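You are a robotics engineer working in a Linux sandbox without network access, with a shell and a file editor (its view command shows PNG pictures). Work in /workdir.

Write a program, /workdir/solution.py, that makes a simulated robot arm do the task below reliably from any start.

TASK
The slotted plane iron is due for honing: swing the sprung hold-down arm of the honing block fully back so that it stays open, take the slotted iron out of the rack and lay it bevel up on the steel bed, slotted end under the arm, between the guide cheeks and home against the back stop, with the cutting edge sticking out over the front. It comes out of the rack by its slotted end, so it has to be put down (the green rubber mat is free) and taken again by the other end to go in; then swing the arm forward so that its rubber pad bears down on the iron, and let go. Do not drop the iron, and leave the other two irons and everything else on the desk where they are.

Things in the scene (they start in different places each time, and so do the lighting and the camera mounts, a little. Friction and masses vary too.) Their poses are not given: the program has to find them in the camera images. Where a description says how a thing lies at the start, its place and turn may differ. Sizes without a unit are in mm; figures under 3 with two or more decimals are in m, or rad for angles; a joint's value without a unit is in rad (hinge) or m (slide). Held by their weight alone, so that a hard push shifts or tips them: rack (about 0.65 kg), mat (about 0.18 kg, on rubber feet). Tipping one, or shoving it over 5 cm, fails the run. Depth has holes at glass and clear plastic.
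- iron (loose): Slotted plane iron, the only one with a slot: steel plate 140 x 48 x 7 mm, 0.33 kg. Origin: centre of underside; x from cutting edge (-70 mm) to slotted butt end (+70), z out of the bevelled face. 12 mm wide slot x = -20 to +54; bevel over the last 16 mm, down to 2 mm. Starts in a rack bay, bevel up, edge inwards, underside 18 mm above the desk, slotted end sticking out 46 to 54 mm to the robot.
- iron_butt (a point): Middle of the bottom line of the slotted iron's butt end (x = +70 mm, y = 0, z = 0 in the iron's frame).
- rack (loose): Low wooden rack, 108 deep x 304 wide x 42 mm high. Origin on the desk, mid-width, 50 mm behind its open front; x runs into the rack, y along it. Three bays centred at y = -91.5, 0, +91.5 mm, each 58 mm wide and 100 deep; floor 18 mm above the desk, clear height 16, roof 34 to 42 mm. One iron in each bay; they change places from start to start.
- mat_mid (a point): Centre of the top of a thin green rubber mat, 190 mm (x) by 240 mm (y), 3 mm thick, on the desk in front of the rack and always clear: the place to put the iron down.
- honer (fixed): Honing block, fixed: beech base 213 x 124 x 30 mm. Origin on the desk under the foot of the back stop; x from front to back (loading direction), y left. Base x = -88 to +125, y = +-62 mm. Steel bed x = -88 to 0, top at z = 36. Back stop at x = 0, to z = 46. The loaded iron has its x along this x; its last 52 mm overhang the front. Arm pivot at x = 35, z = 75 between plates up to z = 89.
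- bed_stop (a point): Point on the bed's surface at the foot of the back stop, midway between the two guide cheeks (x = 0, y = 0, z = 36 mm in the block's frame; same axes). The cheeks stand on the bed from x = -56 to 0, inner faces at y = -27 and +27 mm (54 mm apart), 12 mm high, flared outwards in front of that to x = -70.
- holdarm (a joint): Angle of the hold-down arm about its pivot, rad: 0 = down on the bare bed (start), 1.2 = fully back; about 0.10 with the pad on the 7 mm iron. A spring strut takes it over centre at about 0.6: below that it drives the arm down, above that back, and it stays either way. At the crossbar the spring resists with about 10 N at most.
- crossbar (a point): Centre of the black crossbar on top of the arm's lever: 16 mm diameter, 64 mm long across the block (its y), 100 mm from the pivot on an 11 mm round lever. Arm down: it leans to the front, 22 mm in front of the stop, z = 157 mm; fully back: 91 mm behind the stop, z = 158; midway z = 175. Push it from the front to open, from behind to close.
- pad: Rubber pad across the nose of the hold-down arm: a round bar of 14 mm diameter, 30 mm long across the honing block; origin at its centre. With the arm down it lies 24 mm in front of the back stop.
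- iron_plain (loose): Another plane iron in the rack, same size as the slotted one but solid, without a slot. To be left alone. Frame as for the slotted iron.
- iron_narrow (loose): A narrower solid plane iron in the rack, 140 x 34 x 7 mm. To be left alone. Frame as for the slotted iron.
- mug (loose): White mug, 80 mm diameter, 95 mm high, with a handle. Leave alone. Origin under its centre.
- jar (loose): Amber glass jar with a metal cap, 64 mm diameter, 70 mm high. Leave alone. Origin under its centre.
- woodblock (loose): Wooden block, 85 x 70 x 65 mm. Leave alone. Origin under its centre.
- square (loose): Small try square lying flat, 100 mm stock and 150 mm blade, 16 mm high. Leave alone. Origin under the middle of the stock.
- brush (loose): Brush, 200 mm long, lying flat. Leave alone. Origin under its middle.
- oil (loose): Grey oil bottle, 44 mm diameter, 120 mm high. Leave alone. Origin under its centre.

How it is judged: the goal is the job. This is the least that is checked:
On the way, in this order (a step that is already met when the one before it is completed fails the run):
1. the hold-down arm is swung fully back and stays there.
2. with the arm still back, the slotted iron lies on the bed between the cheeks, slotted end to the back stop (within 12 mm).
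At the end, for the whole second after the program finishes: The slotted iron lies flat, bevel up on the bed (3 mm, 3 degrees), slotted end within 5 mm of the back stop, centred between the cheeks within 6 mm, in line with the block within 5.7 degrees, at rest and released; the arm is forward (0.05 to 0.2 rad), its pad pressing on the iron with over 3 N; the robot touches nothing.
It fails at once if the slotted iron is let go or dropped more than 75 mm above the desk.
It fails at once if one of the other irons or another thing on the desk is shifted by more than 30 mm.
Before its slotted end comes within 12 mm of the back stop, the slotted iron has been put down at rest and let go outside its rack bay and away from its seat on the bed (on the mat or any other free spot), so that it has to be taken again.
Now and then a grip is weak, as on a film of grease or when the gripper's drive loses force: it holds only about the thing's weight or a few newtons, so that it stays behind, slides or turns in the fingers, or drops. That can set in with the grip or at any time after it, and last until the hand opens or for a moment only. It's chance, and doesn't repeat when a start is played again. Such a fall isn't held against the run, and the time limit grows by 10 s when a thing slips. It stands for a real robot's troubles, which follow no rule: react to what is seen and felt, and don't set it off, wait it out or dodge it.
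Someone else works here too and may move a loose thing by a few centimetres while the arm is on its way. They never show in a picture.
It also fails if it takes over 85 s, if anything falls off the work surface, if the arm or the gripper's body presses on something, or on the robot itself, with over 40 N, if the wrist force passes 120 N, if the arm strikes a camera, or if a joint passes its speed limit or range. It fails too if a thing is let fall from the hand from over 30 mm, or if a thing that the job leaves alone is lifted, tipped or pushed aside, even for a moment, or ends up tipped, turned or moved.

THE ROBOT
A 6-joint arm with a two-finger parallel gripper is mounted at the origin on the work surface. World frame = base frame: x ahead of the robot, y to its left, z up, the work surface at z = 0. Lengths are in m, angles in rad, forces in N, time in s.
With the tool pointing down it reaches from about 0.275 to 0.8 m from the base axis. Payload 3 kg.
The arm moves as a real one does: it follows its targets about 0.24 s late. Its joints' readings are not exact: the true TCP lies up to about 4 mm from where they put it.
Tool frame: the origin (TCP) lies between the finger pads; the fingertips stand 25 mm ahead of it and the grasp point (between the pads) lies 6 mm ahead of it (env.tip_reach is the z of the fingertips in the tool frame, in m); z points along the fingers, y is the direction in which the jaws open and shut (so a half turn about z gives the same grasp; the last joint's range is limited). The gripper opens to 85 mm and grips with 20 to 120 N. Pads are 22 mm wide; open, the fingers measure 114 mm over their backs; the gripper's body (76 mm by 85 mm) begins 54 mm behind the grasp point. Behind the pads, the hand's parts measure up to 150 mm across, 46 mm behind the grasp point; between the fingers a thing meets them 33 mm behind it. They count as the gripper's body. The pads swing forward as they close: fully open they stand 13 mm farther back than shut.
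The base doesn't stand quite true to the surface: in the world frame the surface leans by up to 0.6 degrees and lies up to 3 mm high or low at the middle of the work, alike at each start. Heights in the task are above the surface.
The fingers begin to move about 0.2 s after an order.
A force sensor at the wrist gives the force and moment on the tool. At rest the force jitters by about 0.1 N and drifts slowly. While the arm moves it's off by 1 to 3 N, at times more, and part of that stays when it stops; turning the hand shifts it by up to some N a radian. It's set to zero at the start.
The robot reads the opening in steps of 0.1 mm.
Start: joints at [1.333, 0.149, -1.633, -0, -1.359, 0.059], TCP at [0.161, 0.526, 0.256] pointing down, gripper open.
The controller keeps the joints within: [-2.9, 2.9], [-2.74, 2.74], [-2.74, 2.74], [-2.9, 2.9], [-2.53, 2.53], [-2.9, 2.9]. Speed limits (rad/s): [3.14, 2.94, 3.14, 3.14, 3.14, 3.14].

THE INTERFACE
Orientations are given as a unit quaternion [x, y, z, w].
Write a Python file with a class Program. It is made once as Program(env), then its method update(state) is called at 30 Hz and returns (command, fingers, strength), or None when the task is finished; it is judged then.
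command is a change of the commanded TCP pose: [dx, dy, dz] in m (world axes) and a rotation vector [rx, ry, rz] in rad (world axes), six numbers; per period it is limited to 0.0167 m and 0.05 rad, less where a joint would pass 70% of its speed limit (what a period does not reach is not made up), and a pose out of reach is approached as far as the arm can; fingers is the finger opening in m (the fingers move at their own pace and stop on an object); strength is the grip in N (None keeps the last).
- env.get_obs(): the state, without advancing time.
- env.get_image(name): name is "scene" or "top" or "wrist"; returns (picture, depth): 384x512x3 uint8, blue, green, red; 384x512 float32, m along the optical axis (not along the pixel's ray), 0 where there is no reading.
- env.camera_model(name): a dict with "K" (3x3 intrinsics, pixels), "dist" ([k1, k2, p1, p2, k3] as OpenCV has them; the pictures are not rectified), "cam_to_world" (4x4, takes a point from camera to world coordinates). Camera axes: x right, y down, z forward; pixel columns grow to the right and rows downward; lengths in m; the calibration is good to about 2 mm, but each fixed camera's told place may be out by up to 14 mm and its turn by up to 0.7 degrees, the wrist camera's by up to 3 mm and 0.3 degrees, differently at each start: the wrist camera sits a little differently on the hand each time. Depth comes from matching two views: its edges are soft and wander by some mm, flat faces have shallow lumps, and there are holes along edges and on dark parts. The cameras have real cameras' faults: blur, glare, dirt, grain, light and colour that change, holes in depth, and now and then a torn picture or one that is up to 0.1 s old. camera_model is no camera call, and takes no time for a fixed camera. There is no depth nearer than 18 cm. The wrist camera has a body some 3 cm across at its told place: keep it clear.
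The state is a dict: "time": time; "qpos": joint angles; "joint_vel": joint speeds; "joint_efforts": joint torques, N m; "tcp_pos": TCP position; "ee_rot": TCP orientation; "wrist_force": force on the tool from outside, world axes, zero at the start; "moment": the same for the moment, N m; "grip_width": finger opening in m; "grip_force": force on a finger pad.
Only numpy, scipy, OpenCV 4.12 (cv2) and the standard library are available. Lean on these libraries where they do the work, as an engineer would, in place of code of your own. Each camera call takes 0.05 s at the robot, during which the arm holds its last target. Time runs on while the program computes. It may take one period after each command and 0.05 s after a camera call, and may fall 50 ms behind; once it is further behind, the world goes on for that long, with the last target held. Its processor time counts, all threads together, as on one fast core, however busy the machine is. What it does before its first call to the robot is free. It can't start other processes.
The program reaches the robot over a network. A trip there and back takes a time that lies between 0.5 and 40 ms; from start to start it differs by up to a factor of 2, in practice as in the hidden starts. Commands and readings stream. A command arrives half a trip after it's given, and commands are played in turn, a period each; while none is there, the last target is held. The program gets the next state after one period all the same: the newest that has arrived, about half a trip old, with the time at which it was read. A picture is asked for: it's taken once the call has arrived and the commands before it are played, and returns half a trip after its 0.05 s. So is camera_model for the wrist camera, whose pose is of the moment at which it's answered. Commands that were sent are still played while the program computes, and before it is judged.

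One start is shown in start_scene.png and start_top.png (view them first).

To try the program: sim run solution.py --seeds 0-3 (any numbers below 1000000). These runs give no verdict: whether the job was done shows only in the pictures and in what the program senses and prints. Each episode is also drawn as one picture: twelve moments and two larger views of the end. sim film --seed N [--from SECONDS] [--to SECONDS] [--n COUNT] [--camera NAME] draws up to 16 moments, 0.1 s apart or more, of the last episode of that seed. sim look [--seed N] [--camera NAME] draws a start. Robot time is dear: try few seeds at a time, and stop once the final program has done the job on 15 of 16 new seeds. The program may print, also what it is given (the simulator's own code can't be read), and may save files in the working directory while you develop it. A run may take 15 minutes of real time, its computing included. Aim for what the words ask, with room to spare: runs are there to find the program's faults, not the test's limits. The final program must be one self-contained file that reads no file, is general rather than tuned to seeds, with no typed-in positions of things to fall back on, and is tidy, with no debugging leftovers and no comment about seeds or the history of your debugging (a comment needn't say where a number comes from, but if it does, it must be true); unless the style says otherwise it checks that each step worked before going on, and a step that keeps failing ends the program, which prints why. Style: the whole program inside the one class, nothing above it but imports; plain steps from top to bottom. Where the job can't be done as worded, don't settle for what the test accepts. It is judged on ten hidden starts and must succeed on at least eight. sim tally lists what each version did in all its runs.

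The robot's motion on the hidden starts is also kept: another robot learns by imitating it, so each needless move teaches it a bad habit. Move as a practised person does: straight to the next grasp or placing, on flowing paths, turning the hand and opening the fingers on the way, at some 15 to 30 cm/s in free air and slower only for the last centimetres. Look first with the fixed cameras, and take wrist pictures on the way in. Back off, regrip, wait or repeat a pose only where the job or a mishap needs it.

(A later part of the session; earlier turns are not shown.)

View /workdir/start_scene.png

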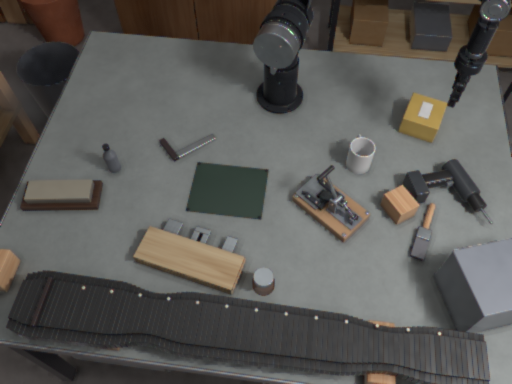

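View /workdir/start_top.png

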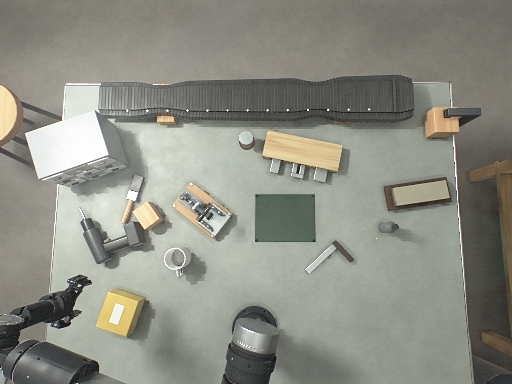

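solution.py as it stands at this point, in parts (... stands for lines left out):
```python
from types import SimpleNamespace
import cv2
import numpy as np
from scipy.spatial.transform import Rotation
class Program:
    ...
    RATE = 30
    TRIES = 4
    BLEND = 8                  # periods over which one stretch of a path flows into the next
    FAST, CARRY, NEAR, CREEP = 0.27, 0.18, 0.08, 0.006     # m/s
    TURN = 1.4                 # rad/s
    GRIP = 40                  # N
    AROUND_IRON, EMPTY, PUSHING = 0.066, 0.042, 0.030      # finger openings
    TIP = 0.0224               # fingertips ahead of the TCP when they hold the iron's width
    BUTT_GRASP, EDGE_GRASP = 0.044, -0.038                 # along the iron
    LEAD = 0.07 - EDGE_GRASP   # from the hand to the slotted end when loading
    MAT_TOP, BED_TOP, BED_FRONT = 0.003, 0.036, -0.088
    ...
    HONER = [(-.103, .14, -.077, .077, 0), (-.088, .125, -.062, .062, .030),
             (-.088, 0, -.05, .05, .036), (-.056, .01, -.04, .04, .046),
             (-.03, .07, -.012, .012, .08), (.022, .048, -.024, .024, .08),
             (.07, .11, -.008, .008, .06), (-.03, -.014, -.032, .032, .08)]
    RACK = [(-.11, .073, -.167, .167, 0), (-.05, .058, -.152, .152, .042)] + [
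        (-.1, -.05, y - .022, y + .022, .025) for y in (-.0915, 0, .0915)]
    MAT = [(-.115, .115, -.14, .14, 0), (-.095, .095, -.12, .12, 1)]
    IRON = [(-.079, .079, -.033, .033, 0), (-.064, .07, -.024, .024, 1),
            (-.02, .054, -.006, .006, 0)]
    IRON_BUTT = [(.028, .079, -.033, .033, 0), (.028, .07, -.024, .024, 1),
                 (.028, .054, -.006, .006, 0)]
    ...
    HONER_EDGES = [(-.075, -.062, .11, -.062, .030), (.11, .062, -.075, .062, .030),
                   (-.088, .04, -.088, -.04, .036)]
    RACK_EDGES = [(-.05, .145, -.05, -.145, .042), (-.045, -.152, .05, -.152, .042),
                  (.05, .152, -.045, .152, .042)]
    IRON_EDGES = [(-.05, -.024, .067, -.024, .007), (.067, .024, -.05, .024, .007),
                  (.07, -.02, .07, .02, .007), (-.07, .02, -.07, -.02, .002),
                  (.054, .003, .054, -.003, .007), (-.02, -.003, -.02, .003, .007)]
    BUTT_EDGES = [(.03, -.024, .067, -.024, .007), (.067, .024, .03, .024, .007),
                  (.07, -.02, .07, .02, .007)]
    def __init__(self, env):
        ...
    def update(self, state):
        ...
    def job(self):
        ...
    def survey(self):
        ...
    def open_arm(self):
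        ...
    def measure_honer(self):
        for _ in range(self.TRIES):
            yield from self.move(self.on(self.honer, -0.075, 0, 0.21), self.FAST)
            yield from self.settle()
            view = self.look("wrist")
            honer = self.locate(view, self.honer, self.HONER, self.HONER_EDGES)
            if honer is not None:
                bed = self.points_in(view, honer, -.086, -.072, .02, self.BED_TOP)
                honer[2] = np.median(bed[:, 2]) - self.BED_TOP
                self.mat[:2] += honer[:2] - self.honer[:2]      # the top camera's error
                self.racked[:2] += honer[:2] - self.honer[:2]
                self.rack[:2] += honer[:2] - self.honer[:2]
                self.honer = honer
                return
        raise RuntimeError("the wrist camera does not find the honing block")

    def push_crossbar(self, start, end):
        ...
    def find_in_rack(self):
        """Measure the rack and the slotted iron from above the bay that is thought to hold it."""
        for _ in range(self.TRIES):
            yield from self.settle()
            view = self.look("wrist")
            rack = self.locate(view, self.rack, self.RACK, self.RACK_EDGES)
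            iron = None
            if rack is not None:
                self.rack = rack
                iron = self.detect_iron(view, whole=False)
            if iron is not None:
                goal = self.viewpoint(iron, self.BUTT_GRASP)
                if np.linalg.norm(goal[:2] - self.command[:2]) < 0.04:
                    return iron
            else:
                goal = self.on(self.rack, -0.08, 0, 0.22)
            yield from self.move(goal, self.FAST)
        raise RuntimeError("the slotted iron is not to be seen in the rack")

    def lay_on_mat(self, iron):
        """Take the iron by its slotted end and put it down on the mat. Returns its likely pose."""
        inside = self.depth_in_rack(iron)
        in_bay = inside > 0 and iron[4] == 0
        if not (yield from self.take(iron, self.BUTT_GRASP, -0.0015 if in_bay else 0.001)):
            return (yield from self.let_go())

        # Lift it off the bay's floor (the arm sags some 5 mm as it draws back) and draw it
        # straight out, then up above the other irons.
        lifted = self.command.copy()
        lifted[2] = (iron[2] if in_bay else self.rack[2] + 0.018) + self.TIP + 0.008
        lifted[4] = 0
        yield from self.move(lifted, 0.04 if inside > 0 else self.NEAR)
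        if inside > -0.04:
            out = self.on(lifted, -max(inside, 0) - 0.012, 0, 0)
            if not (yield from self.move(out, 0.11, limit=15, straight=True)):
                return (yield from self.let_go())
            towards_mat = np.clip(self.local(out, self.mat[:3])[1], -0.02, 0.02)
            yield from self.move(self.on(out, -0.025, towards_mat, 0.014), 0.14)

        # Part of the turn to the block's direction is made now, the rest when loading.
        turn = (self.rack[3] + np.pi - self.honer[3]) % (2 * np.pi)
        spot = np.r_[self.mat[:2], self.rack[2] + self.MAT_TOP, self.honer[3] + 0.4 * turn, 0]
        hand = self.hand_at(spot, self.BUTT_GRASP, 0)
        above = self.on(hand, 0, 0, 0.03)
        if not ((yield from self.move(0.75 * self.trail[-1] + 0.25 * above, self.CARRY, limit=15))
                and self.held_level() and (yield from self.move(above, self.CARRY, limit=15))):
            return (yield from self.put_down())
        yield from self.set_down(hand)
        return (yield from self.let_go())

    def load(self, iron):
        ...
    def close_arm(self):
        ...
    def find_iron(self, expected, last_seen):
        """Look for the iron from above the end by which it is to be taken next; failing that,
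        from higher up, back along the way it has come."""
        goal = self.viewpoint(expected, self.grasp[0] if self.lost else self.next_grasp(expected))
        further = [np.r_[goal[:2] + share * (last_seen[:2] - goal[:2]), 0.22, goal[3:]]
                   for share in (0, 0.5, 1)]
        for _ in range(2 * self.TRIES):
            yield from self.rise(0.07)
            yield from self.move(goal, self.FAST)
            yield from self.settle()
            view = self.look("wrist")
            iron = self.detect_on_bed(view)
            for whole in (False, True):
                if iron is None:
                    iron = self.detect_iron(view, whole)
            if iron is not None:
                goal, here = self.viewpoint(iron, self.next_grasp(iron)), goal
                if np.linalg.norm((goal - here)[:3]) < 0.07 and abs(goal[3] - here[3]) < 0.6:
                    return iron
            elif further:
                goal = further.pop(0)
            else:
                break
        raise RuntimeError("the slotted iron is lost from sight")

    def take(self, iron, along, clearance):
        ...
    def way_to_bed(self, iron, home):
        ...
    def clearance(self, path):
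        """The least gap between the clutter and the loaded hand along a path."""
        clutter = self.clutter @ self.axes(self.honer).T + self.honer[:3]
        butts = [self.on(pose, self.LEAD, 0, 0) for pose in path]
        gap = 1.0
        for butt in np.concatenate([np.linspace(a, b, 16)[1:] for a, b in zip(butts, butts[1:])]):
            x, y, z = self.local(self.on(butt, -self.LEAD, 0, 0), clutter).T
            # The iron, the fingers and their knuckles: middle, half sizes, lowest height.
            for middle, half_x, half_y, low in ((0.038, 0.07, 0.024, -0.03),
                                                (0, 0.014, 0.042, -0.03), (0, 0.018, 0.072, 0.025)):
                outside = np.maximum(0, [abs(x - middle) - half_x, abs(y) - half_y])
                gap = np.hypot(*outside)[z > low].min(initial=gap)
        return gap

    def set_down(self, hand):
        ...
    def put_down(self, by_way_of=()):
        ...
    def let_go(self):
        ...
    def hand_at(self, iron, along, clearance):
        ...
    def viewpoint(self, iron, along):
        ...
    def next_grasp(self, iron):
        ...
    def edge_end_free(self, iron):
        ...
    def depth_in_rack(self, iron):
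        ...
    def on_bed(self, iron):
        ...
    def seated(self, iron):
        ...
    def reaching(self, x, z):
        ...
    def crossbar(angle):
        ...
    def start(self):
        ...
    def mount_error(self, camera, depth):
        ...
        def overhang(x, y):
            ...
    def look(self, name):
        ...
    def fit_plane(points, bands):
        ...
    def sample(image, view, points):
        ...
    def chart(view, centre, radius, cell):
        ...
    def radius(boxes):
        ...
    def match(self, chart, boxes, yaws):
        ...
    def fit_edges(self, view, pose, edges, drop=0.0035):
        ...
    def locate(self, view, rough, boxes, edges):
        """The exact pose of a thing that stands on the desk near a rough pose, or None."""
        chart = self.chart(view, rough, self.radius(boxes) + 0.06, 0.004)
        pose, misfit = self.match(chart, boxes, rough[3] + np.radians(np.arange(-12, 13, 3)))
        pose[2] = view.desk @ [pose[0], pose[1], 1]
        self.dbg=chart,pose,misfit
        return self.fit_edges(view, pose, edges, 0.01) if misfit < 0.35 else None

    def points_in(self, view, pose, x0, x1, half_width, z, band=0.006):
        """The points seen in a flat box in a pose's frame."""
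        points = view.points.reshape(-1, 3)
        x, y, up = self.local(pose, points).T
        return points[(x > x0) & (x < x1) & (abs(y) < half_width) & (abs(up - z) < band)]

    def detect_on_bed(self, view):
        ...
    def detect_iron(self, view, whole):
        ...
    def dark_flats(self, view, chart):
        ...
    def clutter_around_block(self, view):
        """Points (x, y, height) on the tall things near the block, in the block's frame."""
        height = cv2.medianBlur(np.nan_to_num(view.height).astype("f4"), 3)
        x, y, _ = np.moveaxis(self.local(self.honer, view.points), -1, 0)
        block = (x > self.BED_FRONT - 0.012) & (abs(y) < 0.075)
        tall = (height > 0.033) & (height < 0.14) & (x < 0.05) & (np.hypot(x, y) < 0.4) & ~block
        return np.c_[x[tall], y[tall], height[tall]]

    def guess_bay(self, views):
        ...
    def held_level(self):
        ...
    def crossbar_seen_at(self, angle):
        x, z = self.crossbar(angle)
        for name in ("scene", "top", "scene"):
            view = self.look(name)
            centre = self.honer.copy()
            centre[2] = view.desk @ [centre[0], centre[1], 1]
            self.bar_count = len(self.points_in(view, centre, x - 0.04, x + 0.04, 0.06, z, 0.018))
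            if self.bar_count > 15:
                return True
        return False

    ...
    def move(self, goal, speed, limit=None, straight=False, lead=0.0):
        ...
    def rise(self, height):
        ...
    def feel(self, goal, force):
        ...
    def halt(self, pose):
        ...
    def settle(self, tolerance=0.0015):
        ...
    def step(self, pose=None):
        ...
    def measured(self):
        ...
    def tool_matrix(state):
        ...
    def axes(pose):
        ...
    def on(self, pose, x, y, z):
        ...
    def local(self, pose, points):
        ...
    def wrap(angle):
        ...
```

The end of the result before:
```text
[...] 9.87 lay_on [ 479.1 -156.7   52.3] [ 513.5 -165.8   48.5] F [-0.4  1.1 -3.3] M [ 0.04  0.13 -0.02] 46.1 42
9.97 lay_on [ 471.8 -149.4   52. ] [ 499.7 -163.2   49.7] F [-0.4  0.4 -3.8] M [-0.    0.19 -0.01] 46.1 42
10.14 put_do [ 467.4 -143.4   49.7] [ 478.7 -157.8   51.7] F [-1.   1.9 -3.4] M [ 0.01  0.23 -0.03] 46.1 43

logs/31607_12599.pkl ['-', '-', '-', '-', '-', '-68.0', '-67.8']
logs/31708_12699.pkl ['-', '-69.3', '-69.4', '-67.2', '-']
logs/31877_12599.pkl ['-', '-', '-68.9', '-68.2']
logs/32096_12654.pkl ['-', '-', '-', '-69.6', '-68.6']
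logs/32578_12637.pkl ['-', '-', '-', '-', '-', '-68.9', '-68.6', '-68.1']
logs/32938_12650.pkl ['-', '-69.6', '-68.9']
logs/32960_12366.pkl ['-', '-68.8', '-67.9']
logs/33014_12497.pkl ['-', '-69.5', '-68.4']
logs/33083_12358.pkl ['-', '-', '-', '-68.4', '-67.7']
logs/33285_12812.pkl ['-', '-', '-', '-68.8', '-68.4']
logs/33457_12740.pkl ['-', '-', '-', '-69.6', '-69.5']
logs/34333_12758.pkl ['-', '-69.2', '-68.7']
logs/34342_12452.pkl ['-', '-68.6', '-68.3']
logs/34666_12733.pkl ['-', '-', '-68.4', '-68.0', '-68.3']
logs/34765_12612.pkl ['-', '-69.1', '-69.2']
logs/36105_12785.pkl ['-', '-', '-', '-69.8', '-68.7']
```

```bash
cd /workdir; cp solution.py pre_clean.py; python3 - <<'E'
import re
s=open('solution.py').read()
def rep(a,b,new):
    global s
    i=s.index(a); j=s.index(b,i); s=s[:i]+new+s[j:]
s=s.replace('''            self.bar_count = len(self.points_in(view, centre, x - 0.04, x + 0.04, 0.06, z, 0.018))
            if self.bar_count > 15:''','''            if len(self.points_in(view, centre, x - 0.04, x + 0.04, 0.06, z, 0.018)) > 15:''')
s=re.sub(r"\n *self\.(dbg2?|mis|hollow|res|last_misfit|in_slot|score|room) ?=[^\n]*","",s)
s=s.replace("self.TIP + 0.008\n","self.TIP + 0.007\n").replace("(the arm sags some 5 mm as it draws back)","(the arm may sag by 5 mm as it draws back)")
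s=s.replace('''"""Points (x, y, height) on the tall things near the block, in the block's frame."""''','''"""Points (x, y, height) on the tall things before and beside the block."""''').replace("return np.c_[x[tall], y[tall], height[tall]]","return np.c_[view.points[tall][:, :2], height[tall]]")
s=s.replace("        clutter = self.clutter @ self.axes(self.honer).T + self.honer[:3]\n","").replace("0, 0), clutter).T","0, 0), self.clutter).T")
rep("            if honer is not None:\n                bed","        raise RuntimeError(\"the wrist",'''            if honer is None:
                continue
            bed = self.points_in(view, honer, -0.086, -0.072, 0.02, self.BED_TOP)
            if len(bed) > 20:
                honer[2] = np.median(bed[:, 2]) - self.BED_TOP
                # What the fixed camera got wrong about the block, it got wrong about the rest.
                for rough in (self.mat, self.rack, self.racked, self.clutter):
                    rough[..., :2] += honer[:2] - self.honer[:2]
                self.honer = honer
                return
''')
s=s.replace('''            rack = self.locate(view, self.rack, self.RACK, self.RACK_EDGES)
            iron = None
            if rack is not None:
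                self.rack = rack
                iron = self.detect_iron(view, whole=False)
''','''            iron = self.detect_iron(view, whole=False) if self.measure_rack(view) else None
''')
s=s.replace('''            iron = self.detect_on_bed(view)
            for whole''','''            if self.local(self.rack, goal[:3])[0] > -0.13:
                self.measure_rack(view)
            iron = self.detect_on_bed(view)
            for whole''')
s=s.replace('''    def points_in(''','''    def measure_rack(self, view):
        rack = self.locate(view, self.rack, self.RACK, self.RACK_EDGES)
        if rack is not None:
            self.rack = rack
        return rack is not None

    def points_in(''')
open('solution.py','w').write(s)
s=open('wrap.txt').read()
s=re.sub(r"    held_level=lambda[^\n]*\n","",s); open('wrap.txt','w').write(s)
E
cat solution.py; awk 'length>100' solution.py
```

```text
from types import SimpleNamespace

import cv2
import numpy as np
from scipy.spatial.transform import Rotation


class Program:
    """Opens the honing block, loads the slotted iron by way of the mat and clamps it.

    A pose is [x, y, z, yaw, pitch]; a positive pitch raises its x axis. At zero pitch the hand
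    points down, and its x axis is the side that carries the camera. Lengths are in m.
    The steps are generators that yield one robot command per control period.
    """

    RATE = 30
    TRIES = 4
    BLEND = 8                  # periods over which one stretch of a path flows into the next
    FAST, CARRY, NEAR, CREEP = 0.27, 0.18, 0.08, 0.006     # m/s
    TURN = 1.4                 # rad/s
    GRIP = 40                  # N
    AROUND_IRON, EMPTY, PUSHING = 0.066, 0.042, 0.030      # finger openings
    TIP = 0.0224               # fingertips ahead of the TCP when they hold the iron's width
    BUTT_GRASP, EDGE_GRASP = 0.044, -0.038                 # along the iron
    LEAD = 0.07 - EDGE_GRASP   # from the hand to the slotted end when loading
    MAT_TOP, BED_TOP, BED_FRONT = 0.003, 0.036, -0.088

    # Shapes seen from above, as boxes (x0, x1, y0, y1, height), each drawn over the last.
    HONER = [(-.103, .14, -.077, .077, 0), (-.088, .125, -.062, .062, .030),
             (-.088, 0, -.05, .05, .036), (-.056, .01, -.04, .04, .046),
             (-.03, .07, -.012, .012, .08), (.022, .048, -.024, .024, .08),
             (.07, .11, -.008, .008, .06), (-.03, -.014, -.032, .032, .08)]
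    RACK = [(-.11, .073, -.167, .167, 0), (-.05, .058, -.152, .152, .042)] + [
        (-.1, -.05, y - .022, y + .022, .025) for y in (-.0915, 0, .0915)]
    MAT = [(-.115, .115, -.14, .14, 0), (-.095, .095, -.12, .12, 1)]
    IRON = [(-.079, .079, -.033, .033, 0), (-.064, .07, -.024, .024, 1),
            (-.02, .054, -.006, .006, 0)]
    IRON_BUTT = [(.028, .079, -.033, .033, 0), (.028, .07, -.024, .024, 1),
                 (.028, .054, -.006, .006, 0)]

    # Top edges (x0, y0, x1, y1, z); the material lies to the left of each.
    HONER_EDGES = [(-.075, -.062, .11, -.062, .030), (.11, .062, -.075, .062, .030),
                   (-.088, .04, -.088, -.04, .036)]
    RACK_EDGES = [(-.05, .145, -.05, -.145, .042), (-.045, -.152, .05, -.152, .042),
                  (.05, .152, -.045, .152, .042)]
    IRON_EDGES = [(-.05, -.024, .067, -.024, .007), (.067, .024, -.05, .024, .007),
                  (.07, -.02, .07, .02, .007), (-.07, .02, -.07, -.02, .002),
                  (.054, .003, .054, -.003, .007), (-.02, -.003, -.02, .003, .007)]
    BUTT_EDGES = [(.03, -.024, .067, -.024, .007), (.067, .024, .03, .024, .007),
                  (.07, -.02, .07, .02, .007)]

    def __init__(self, env):
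        cv2.setNumThreads(1)
        self.env = env
        self.steps = self.job()

    def update(self, state):
        self.state = state
        try:
            return next(self.steps, None)
        except RuntimeError as reason:
            print("Stopped:", reason)
            return None

    # ------------------------------------------------------------------ the job

    def job(self):
        self.start()
        self.survey()
        yield from self.open_arm()
        iron = yield from self.find_in_rack()
        for _ in range(2 * self.TRIES):
            if self.seated(iron):
                break
            if self.edge_end_free(iron):
                expected = yield from self.load(iron)
            else:
                expected = yield from self.lay_on_mat(iron)
            iron = yield from self.find_iron(expected, iron)
        else:
            raise RuntimeError("the iron could not be brought home on the bed")
        yield from self.close_arm()
        if not any(self.seated(self.detect_on_bed(self.look("wrist"))) for _ in range(self.TRIES)):
            raise RuntimeError("the iron is not home after the arm came down")
        print("Done: the iron is clamped on the bed.")

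    def survey(self):
        """Find the honing block, the rack and the mat roughly with the fixed cameras."""
        for _ in range(self.TRIES):
            views = [self.look("top"), self.look("scene")]
            for view in views:
                chart = self.chart(view, (0.5, 0), 0.58, 0.005)
                yaws = np.radians(np.arange(-90, 91, 5))
                self.rack, rack_misfit = self.match(chart, self.RACK, yaws)
                self.honer, honer_misfit = self.match(chart, self.HONER, yaws)
                self.mat, mat_misfit = self.match(self.dark_flats(view, chart), self.MAT, yaws[::3])
                if max(honer_misfit, rack_misfit) < 0.2 and mat_misfit < 0.4:
                    self.racked = self.guess_bay(views)
                    self.clutter = self.clutter_around_block(view)
                    return
        raise RuntimeError("the honing block, the rack or the mat is not in sight")

    def open_arm(self):
        for _ in range(self.TRIES):
            yield from self.measure_honer()
            yield from self.push_crossbar(0.0, 0.8)
            yield from self.move(self.on(self.honer, 0.03, 0, 0.215), self.FAST)
            self.opening = self.AROUND_IRON
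            yield from self.move(self.viewpoint(self.racked, self.BUTT_GRASP), self.FAST)
            if self.crossbar_seen_at(1.2):
                return
            yield from self.rise(0.21)
        raise RuntimeError("the hold-down arm does not stay back")

    def measure_honer(self):
        for _ in range(self.TRIES):
            yield from self.move(self.on(self.honer, -0.075, 0, 0.21), self.FAST)
            yield from self.settle()
            view = self.look("wrist")
            honer = self.locate(view, self.honer, self.HONER, self.HONER_EDGES)
            if honer is None:
                continue
            bed = self.points_in(view, honer, -0.086, -0.072, 0.02, self.BED_TOP)
            if len(bed) > 20:
                honer[2] = np.median(bed[:, 2]) - self.BED_TOP
                # What the fixed camera got wrong about the block, it got wrong about the rest.
                for rough in (self.mat, self.rack, self.racked, self.clutter):
                    rough[..., :2] += honer[:2] - self.honer[:2]
                self.honer = honer
                return
        raise RuntimeError("the wrist camera does not find the honing block")

    def push_crossbar(self, start, end):
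        """Push the crossbar along its arc with the sides of both fingers, past the dead centre."""
        way = np.sign(end - start)
        path = []
        for angle in np.linspace(start - way * 0.1, end, 10):
            x, z = self.crossbar(angle)
            rolled = 0.012 * abs(angle - start)       # the bar turns against the fingers
            path.append(self.reaching(x - way * 0.019, z + 0.009 + rolled))
        self.opening = self.PUSHING
        yield from self.move(self.on(path[0], -way * 0.008, 0, 0.004), self.CARRY)
        for pose in path:
            if not (yield from self.move(pose, self.NEAR, limit=30)):
                return

    def find_in_rack(self):
        """Measure the rack and the slotted iron from above the bay that is thought to hold it."""
        for _ in range(self.TRIES):
            yield from self.settle()
            view = self.look("wrist")
            iron = self.detect_iron(view, whole=False) if self.measure_rack(view) else None
            if iron is not None:
                goal = self.viewpoint(iron, self.BUTT_GRASP)
                if np.linalg.norm(goal[:2] - self.command[:2]) < 0.04:
                    return iron
            else:
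                goal = self.on(self.rack, -0.08, 0, 0.22)
            yield from self.move(goal, self.FAST)
        raise RuntimeError("the slotted iron is not to be seen in the rack")

    def lay_on_mat(self, iron):
        """Take the iron by its slotted end and put it down on the mat. Returns its likely pose."""
        inside = self.depth_in_rack(iron)
        in_bay = inside > 0 and iron[4] == 0
        if not (yield from self.take(iron, self.BUTT_GRASP, -0.0015 if in_bay else 0.001)):
            return (yield from self.let_go())

        # Lift it off the bay's floor (the arm may sag by 5 mm as it draws back) and draw it
        # straight out, then up above the other irons.
        lifted = self.command.copy()
        lifted[2] = (iron[2] if in_bay else self.rack[2] + 0.018) + self.TIP + 0.007
        lifted[4] = 0
        yield from self.move(lifted, 0.04 if inside > 0 else self.NEAR)
        if inside > -0.04:
            out = self.on(lifted, -max(inside, 0) - 0.012, 0, 0)
            if not (yield from self.move(out, 0.11, limit=15, straight=True)):
                return (yield from self.let_go())
            towards_mat = np.clip(self.local(out, self.mat[:3])[1], -0.02, 0.02)
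            yield from self.move(self.on(out, -0.025, towards_mat, 0.014), 0.14)

        # Part of the turn to the block's direction is made now, the rest when loading.
        turn = (self.rack[3] + np.pi - self.honer[3]) % (2 * np.pi)
        spot = np.r_[self.mat[:2], self.rack[2] + self.MAT_TOP, self.honer[3] + 0.4 * turn, 0]
        hand = self.hand_at(spot, self.BUTT_GRASP, 0)
        above = self.on(hand, 0, 0, 0.03)
        if not ((yield from self.move(0.75 * self.trail[-1] + 0.25 * above, self.CARRY, limit=15))
                and self.held_level() and (yield from self.move(above, self.CARRY, limit=15))):
            return (yield from self.put_down())
        yield from self.set_down(hand)
        return (yield from self.let_go())

    def load(self, iron):
        """Take the iron by its edge end and slide it home on the bed. Returns its likely pose."""
        if not (yield from self.take(iron, self.EDGE_GRASP, 0.001)):
            return (yield from self.let_go())
        home = self.hand_at(self.on(self.honer, -0.07, 0, self.BED_TOP), *self.grasp)

        # Bring the slotted end before the cheeks or, where room is short, down between them.
        if self.on_bed(iron):
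            retreat = []
            yield from self.move(self.on(self.command, 0, 0, 0.005), self.NEAR)
        else:
            path = self.way_to_bed(iron, home)
            entry = path[-1]
            from_above = entry[2] > home[2] + 0.012
            retreat = [*path[:0:-1], (path[0] + path[1]) / 2] if from_above else [entry]
            yield from self.move(path[0], self.CARRY)
            for pose in path[1:]:
                if not (yield from self.move(pose, self.CARRY, limit=15, lead=self.LEAD)):
                    return (yield from self.put_down(retreat[-1:] if from_above else []))
            yield from self.settle(0.002 if from_above else 0.02)
            if not self.held_level():
                return (yield from self.put_down(retreat))
            if from_above and not (yield from self.move(self.on(entry, 0, 0, -0.016), 0.04, 6)):
                return (yield from self.put_down(retreat))

        # Slide in just above the bed, feel for the back stop, and lower it.
        near_home = self.on(home, -0.002, 0, 0.003)
        if not (yield from self.move(near_home, self.NEAR, limit=10, straight=True)):
            return (yield from self.put_down(retreat) if retreat else self.let_go())
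        yield from self.settle(0.003)
        yield from self.feel(self.on(near_home, 0.013, 0, 0), 2.0)
        yield from self.feel(self.on(self.command, 0, 0, -0.009), 2.0)
        return (yield from self.let_go())

    def close_arm(self):
        for _ in range(self.TRIES):
            self.opening = self.PUSHING
            yield from self.rise(0.205)
            yield from self.move(self.reaching(0.125, 0.205), self.FAST)
            yield from self.push_crossbar(1.2, 0.45)
            yield from self.move(self.on(self.honer, 0.02, 0, 0.215), self.CARRY)
            yield from self.move(self.on(self.honer, -0.1, 0, 0.235), self.FAST)
            yield from self.settle()
            if self.crossbar_seen_at(0.1):
                return
        raise RuntimeError("the hold-down arm does not come down on the iron")

    # ------------------------------------------------------------------ handling the iron

    def find_iron(self, expected, last_seen):
        """Look for the iron from above the end by which it is to be taken next; failing that,
        from higher up, back along the way it has come."""
        goal = self.viewpoint(expected, self.grasp[0] if self.lost else self.next_grasp(expected))
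        further = [np.r_[goal[:2] + share * (last_seen[:2] - goal[:2]), 0.22, goal[3:]]
                   for share in (0, 0.5, 1)]
        for _ in range(2 * self.TRIES):
            yield from self.rise(0.07)
            yield from self.move(goal, self.FAST)
            yield from self.settle()
            view = self.look("wrist")
            if self.local(self.rack, goal[:3])[0] > -0.13:
                self.measure_rack(view)
            iron = self.detect_on_bed(view)
            for whole in (False, True):
                if iron is None:
                    iron = self.detect_iron(view, whole)
            if iron is not None:
                goal, here = self.viewpoint(iron, self.next_grasp(iron)), goal
                if np.linalg.norm((goal - here)[:3]) < 0.07 and abs(goal[3] - here[3]) < 0.6:
                    return iron
            elif further:
                goal = further.pop(0)
            else:
                break
        raise RuntimeError("the slotted iron is lost from sight")

    def take(self, iron, along, clearance):
        """Grip the iron across its width, the fingertips `clearance` above its underside."""
        self.grasp = along, clearance
        hand = self.hand_at(iron, along, clearance)
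        self.opening = self.AROUND_IRON
        yield from self.move(self.on(hand, 0, 0, 0.03), self.FAST)
        if not (yield from self.move(hand, self.NEAR, limit=10)):
            return False
        yield from self.settle(0.004)
        self.opening = 0.03
        for _ in range(self.RATE):
            yield self.step()
            if self.state["grip_force"] > 0.7 * self.GRIP:
                break
        self.holding = self.EMPTY < self.state["grip_width"] < 0.052
        return self.holding

    def way_to_bed(self, iron, home):
        """The plainest path from here to the bed that keeps clear of the things around it."""
        best = None, -np.inf
        for waypoints in ([(-0.1, 0, 0.006)], [(-0.02, 0, 0.021)], [(-0.004, 0, 0.021)],
                          [(-0.004, -0.06, 0.021), (-0.004, 0, 0.021)]):
            path = [self.on(home, *offset) for offset in waypoints]
            lift = path[0][2] - self.TIP - 0.01 - self.on(iron, 0.07, 0, 0)[2]
            path.insert(0, self.command + [0, 0, max(0.012, lift), 0, 0])
            room = self.clearance(path + [home]) if np.hypot(*path[-1][:2]) > 0.275 else -1
            if room > 0.015:
                return path
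            if room > best[1]:
                best = path, room
        return best[0]

    def clearance(self, path):
< truncated lines 302-518 >
...ne = np.linspace([x0, y0, z], [x1, y1, z], int(length / 0.003) + 2)
            spots += list(line)
            normals += [[(y1 - y0) / length, (x0 - x1) / length, 0]] * len(line)
        spots, normals = np.array(spots), np.array(normals)
        rows = np.c_[normals[:, :2], np.cross(spots, normals)[:, 2], np.ones(len(spots))]
        for reach in (0.014, 0.007, 0.005):
            offsets = np.linspace(-reach, reach, 37)
            probes = spots[:, None] + offsets[:, None] * normals[:, None]
            probes = probes @ self.axes(pose).T + pose[:3]
            # How far below each probe the surface lies that is seen in its direction.
            range_ = (probes - view.pose[:3, 3]) @ view.pose[:3, 2]
            below = (self.sample(view.depth, view, probes) / range_ - 1) * (
                view.pose[2, 3] - probes[..., 2])
            votes = np.nan_to_num(np.sign(drop - below))
            score = 2 * votes.cumsum(axis=1) - votes.sum(axis=1, keepdims=True)
            first, last = score.argmax(axis=1), 36 - score[:, ::-1].argmax(axis=1)
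            good = (score.max(axis=1) > 22) & (first > 1) & (last < 34)
            # A side face that is turned to the camera makes the step seem farther out.
            sight = self.local(pose, view.pose[:3, 3]) - spots
            flank = drop * np.maximum(0, (sight * normals).sum(axis=1) / sight[:, 2])
            shift = (offsets[first] + offsets[last]) / 2 + reach / 36 - flank
            if min(abs(normals[good, :2]).sum(axis=0)) < 4:
                return None
            weight = good.astype(float)
            for _ in range(5):
                normal = (rows.T * weight) @ rows + np.diag([0.05, 0.05, 1e-4, 0.5])
                fix = np.linalg.solve(normal, (rows.T * weight) @ shift)
                weight = good / (1 + ((rows @ fix - shift) / 0.0015) ** 2)
            pose = self.on(pose, fix[0], fix[1], 0)
            pose[3] += fix[2]
        return pose

    def locate(self, view, rough, boxes, edges):
        """The exact pose of a thing that stands on the desk near a rough pose, or None."""
        chart = self.chart(view, rough, self.radius(boxes) + 0.06, 0.004)
        pose, misfit = self.match(chart, boxes, rough[3] + np.radians(np.arange(-12, 13, 3)))
        pose[2] = view.desk @ [pose[0], pose[1], 1]
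        return self.fit_edges(view, pose, edges, 0.01) if misfit < 0.35 else None

    def measure_rack(self, view):
        rack = self.locate(view, self.rack, self.RACK, self.RACK_EDGES)
        if rack is not None:
            self.rack = rack
        return rack is not None

    def points_in(self, view, pose, x0, x1, half_width, z, band=0.006):
        """The points seen in a flat box in a pose's frame."""
        points = view.points.reshape(-1, 3)
        x, y, up = self.local(pose, points).T
        return points[(x > x0) & (x < x1) & (abs(y) < half_width) & (abs(up - z) < band)]

    def detect_on_bed(self, view):
        """The iron's pose if it lies flat on the bed, from the part that overhangs; else None."""
        overhang = self.points_in(view, self.honer, -0.2, -0.095, 0.015, self.BED_TOP + 0.004)
        outwards = np.arange(0.095, 0.2, 0.004)
        counts, _ = np.histogram(-self.local(self.honer, overhang)[:, 0], outwards)
        edge = -outwards[np.argmax(counts < 0.2 * counts[:5].mean())]
        iron = self.on(self.honer, edge + 0.07, 0, self.BED_TOP)
        for x in (-0.05, -0.01):
            face = self.points_in(view, iron, x, x + 0.015, 0.02, 0.007, 0.003)
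            if len(face) < 40:
                return None
        return self.fit_edges(view, iron, self.IRON_EDGES)

    def detect_iron(self, view, whole):
        """The slotted iron's pose from all of it, or from the end that sticks out of the rack."""
        # Map the flat tops that stand out from the ground: the desk before the rack, elsewhere
        # whatever is wider than an iron.
        chart = self.chart(view, self.on(self.command, 0.03, 0, 0), 0.25, 0.002)
        ground = 0.002
        if whole:
            ground = cv2.morphologyEx(chart.values, cv2.MORPH_CLOSE, np.ones((5, 5), np.uint8))
            ground = cv2.morphologyEx(ground, cv2.MORPH_OPEN,
                                      cv2.getStructuringElement(cv2.MORPH_ELLIPSE, (33, 33)))
        crest = cv2.dilate(chart.values, np.ones((5, 5), np.uint8))
        raised = (chart.values > ground + 0.0035) & (chart.values > crest - 0.004)
        outline = SimpleNamespace(values=raised.astype("f4"), known=np.ones_like(chart.known),
                                  corner=chart.corner, cell=chart.cell)
        if whole:
            rough, _ = self.match(outline, self.IRON, np.radians(np.arange(0, 360, 15)))
            yaws = rough[3] + np.radians(np.add.outer([0, 180], np.arange(-9, 10, 3))).ravel()
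            iron, misfit = self.match(outline, self.IRON, yaws)
        else:
            iron, misfit = self.match(outline, self.IRON_BUTT, [self.rack[3] + np.pi])

        # The slot must be open; the rails beside it give the height and the pitch.
        places = np.argwhere(raised) * chart.cell + chart.corner
        tops = np.c_[places, chart.values[raised] + places @ view.desk[:2] + view.desk[2]]
        x, y, z = self.local(iron, tops).T
        in_slot = (x > 0.032) & (x < 0.05) & (abs(y) < 0.004)
        rails = (x > (-0.045 if whole else 0.032)) & (x < 0.066) & (abs(abs(y) - 0.015) < 0.005)
        if misfit > 0.3 or in_slot.sum() * chart.cell ** 2 > 0.5 * 0.018 * 0.008:
            return None
        slope, level = np.polyfit(x[rails], z[rails], 1)
        rails &= abs(z - slope * x - level) < 0.004
        if rails.sum() < 30:
            return None
        slope, level = np.polyfit(x[rails], z[rails], 1)
        if abs(slope) < 0.05:
            slope, level = 0, np.median(z[rails])
        iron[2], iron[4] = level, np.arctan(slope)
        iron = self.fit_edges(view, self.on(iron, 0, 0, -0.007),
                              self.IRON_EDGES if whole else self.BUTT_EDGES)
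        if iron is None or whole:
            return iron
        butt = self.on(iron, self.BUTT_GRASP, 0, 0)
        butt[3] = self.rack[3] + np.pi              # the rack's long front gives the better yaw
        iron = self.on(butt, -self.BUTT_GRASP, 0, 0)
        return iron if self.depth_in_rack(iron) > 0.01 else None

    def dark_flats(self, view, chart):
        """A chart of the low places that are darker in red than the desk around them."""
        places = np.indices(chart.values.shape).transpose(1, 2, 0) * chart.cell + chart.corner
        points = np.dstack([places, places @ view.desk[:2] + view.desk[2]])
        red = np.nan_to_num(self.sample(view.colour[..., 2].astype("f4"), view, points))
        red = cv2.blur(red, (3, 3)).astype(np.uint8)
        shade = np.log((cv2.medianBlur(red, 91) + 8.0) / (red + 8.0))
        dark = np.clip(shade / 0.15 - 0.5, 0, 1) * (chart.values < 0.014)
        return SimpleNamespace(**{**vars(chart), "values": dark.astype("f4")})

    def clutter_around_block(self, view):
        """Points (x, y, height) on the tall things before and beside the block."""
        height = cv2.medianBlur(np.nan_to_num(view.height).astype("f4"), 3)
        x, y, _ = np.moveaxis(self.local(self.honer, view.points), -1, 0)
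        block = (x > self.BED_FRONT - 0.012) & (abs(y) < 0.075)
        tall = (height > 0.033) & (height < 0.14) & (x < 0.05) & (np.hypot(x, y) < 0.4) & ~block
        return np.c_[view.points[tall][:, :2], height[tall]]

    def guess_bay(self, views):
        """The rough pose of the racked iron that looks most hollow along its middle."""
        hollow = np.zeros(3)
        bays = (-0.0915, 0, 0.0915)
        for view in views:
            chart = self.chart(view, self.rack, 0.22, 0.004)
            rack, _ = self.match(chart, self.RACK, self.rack[3] + np.radians([-4, -2, 0, 2, 4]))
            rack[2] = view.desk @ [rack[0], rack[1], 1]
            grey = np.log(cv2.cvtColor(view.colour, cv2.COLOR_BGR2GRAY).astype("f4") + 8)
            for i, bay in enumerate(bays):
                x, y = np.meshgrid(np.linspace(-.08, -.06, 6), bay + np.arange(-7, 8) * 0.003)
                probes = np.dstack([x, y, np.full_like(x, 0.025)]) @ self.axes(rack).T + rack[:3]
                profile = self.sample(grey, view, probes).mean(axis=1)
                hollow[i] += (np.minimum(profile[:-8], profile[8:]) - profile[4:-4]).max()
        return self.on(self.rack, -0.03, bays[hollow.argmax()], 0.018) + [0, 0, 0, np.pi, 0]

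    def held_level(self):
        """Whether the held iron's long edges show in the picture where a level one's would."""
        colour, _ = self.env.get_image("wrist")
        grey = cv2.GaussianBlur(np.log(colour.astype("f4") + 16), (0, 0), 1.2)
        contrast = np.sqrt(abs(cv2.Sobel(grey, -1, 1, 0)).max(axis=2))
        along, clearance = self.grasp
        droop, skew = np.radians(np.mgrid[0:36:1.5, -4:4.1:0.5].reshape(2, -1, 1))
        plate, slot = (0.07 - along, 0.054 - along) if along < 0 else (along + 0.054, along + 0.02)
        score = 0
        for y, length in ((-0.024, plate), (-0.006, slot), (0.006, slot), (0.024, plate)):
            ahead = np.linspace(0.025, length, 30)
            points = np.dstack([ahead * np.cos(droop), y + ahead * skew,
                                self.TIP + clearance - 0.007 + ahead * np.sin(droop)])
            score += np.nanmean(self.sample(contrast, self.cameras["wrist"], points), axis=1)
        level = score[droop.ravel() < np.radians(5)].max()
        return (level > 0.93 * score.max() and self.state["grip_width"] > self.EMPTY
                and level > 1.35 * np.median(score))

    def crossbar_seen_at(self, angle):
        x, z = self.crossbar(angle)
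        for name in ("scene", "top", "scene"):
            view = self.look(name)
            centre = self.honer.copy()
            centre[2] = view.desk @ [centre[0], centre[1], 1]
            if len(self.points_in(view, centre, x - 0.04, x + 0.04, 0.06, z, 0.018)) > 15:
                return True
        return False

    # ------------------------------------------------------------------ moving

    def move(self, goal, speed, limit=None, straight=False, lead=0.0):
        """Head for a pose, flowing on from the last move; the point `lead` ahead of the hand takes
        the direct line. `straight` steers out the arm's drift across the hand's x axis.
        Returns False, halted, if something resists with `limit` newtons or the iron is lost."""
        start, end = self.on(self.trail[-1], lead, 0, 0), self.on(goal, lead, 0, 0)
        way = goal[:3] - self.trail[-1][:3]
        seconds = max(np.linalg.norm(way) / speed, np.linalg.norm(end[3:] - start[3:]) / self.TURN)
        way *= [1, 1, 0] if np.hypot(*way[:2]) > abs(way[2]) else [0, 0, 1]
        way /= np.linalg.norm(way) + 1e-9
        rest, trim = self.state["wrist_force"], np.zeros(5)
        for pose in np.linspace(start, end, int(np.ceil(seconds * self.RATE)) + 1)[1:]:
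            if straight:
                drift = np.clip(self.local(goal, self.state["tcp_pos"])[1], -0.004, 0.004)
                steer = self.on(goal, 0, -drift / (0.4 * self.RATE), 0) - goal
                self.trail, trim = [past + steer for past in self.trail], trim + steer
            yield self.step(self.on(pose, -lead, 0, 0) + trim)
            if limit and ((rest - self.state["wrist_force"]) @ way > limit
                          or self.holding and self.state["grip_width"] < self.EMPTY):
                yield from self.halt(self.measured())
                return False
        self.trail[-1] = goal.copy()
        return True

    def rise(self, height):
        goal = self.trail[-1].copy()
        goal[2] = max(goal[2], height)
        yield from self.move(goal, self.FAST)

    def feel(self, goal, force):
        """Creep towards a pose until something resists, and stay there. True on contact."""
        start = self.trail[-1]
        distance = np.linalg.norm(goal[:3] - start[:3])
        way = (goal[:3] - start[:3]) / distance
        rest = self.state["wrist_force"]
        for pose in np.linspace(start, goal, int(distance / self.CREEP * self.RATE)):
            self.trail = [pose] * self.BLEND
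            yield self.step()
            resistance = rest - self.state["wrist_force"]
            rubbing = 0.5 * np.linalg.norm(np.cross(resistance, way))
            if resistance @ way > force + rubbing:
                pose[:3] += way * ((self.measured()[:3] - pose[:3]) @ way - 0.0005)
                yield from self.halt(pose)
                return True
        return False

    def halt(self, pose):
        self.trail = [pose] * self.BLEND
        yield self.step()

    def settle(self, tolerance=0.0015):
        """Let the arm catch up with its target. If it comes to rest elsewhere, the controller has
        cut a command short, and the difference is sent again."""
        for period in range(1, 2 * self.RATE):
            error = self.measured() - self.trail[-1]
            if np.linalg.norm(error[:3]) < tolerance and np.linalg.norm(error[3:]) < 0.008:
                return
            if period == self.RATE:
                self.command = self.measured()
            yield self.step()

    def step(self, pose=None):
        """One period's command. The hand follows the running mean of the poses last given."""
        self.trail = self.trail[1:] + [self.trail[-1] if pose is None else pose]
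        change = np.mean(self.trail, axis=0) - self.command
        shift, swing = np.linalg.norm(change[:3]), np.linalg.norm(change[3:])
        change /= max(1, shift / 0.014, swing / 0.049, (swing + shift / 0.4) / 0.065)
        turn = self.axes(self.command + change) @ self.axes(self.command).T
        self.command = self.command + change
        return np.r_[change[:3], Rotation.from_matrix(turn).as_rotvec()], self.opening, self.GRIP

    def measured(self):
        """The hand's pose as the robot reads it."""
        position, ahead = self.state["tcp_pos"], self.tool_matrix(self.state)[:3, 0]
        azimuth = np.arctan2(position[1], position[0])
        yaw = azimuth + self.wrap(np.arctan2(ahead[1], ahead[0]) - azimuth)
        return np.r_[position, yaw, np.arcsin(ahead[2])]

    # ------------------------------------------------------------------ geometry

    @staticmethod
    def tool_matrix(state):
        matrix = np.eye(4)
        matrix[:3, :3] = Rotation.from_quat(state["ee_rot"]).as_matrix()
        matrix[:3, 3] = state["tcp_pos"]
        return matrix

    @staticmethod
    def axes(pose):
        return Rotation.from_euler("ZY", [pose[3], -pose[4]]).as_matrix()

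    def on(self, pose, x, y, z):
        """The pose shifted along its own axes (z up)."""
        return np.r_[pose[:3] + self.axes(pose) @ [x, y, z], pose[3:]]

    def local(self, pose, points):
        return (points - pose[:3]) @ self.axes(pose)

    @staticmethod
    def wrap(angle):
        return (angle + np.pi) % (2 * np.pi) - np.pi
```

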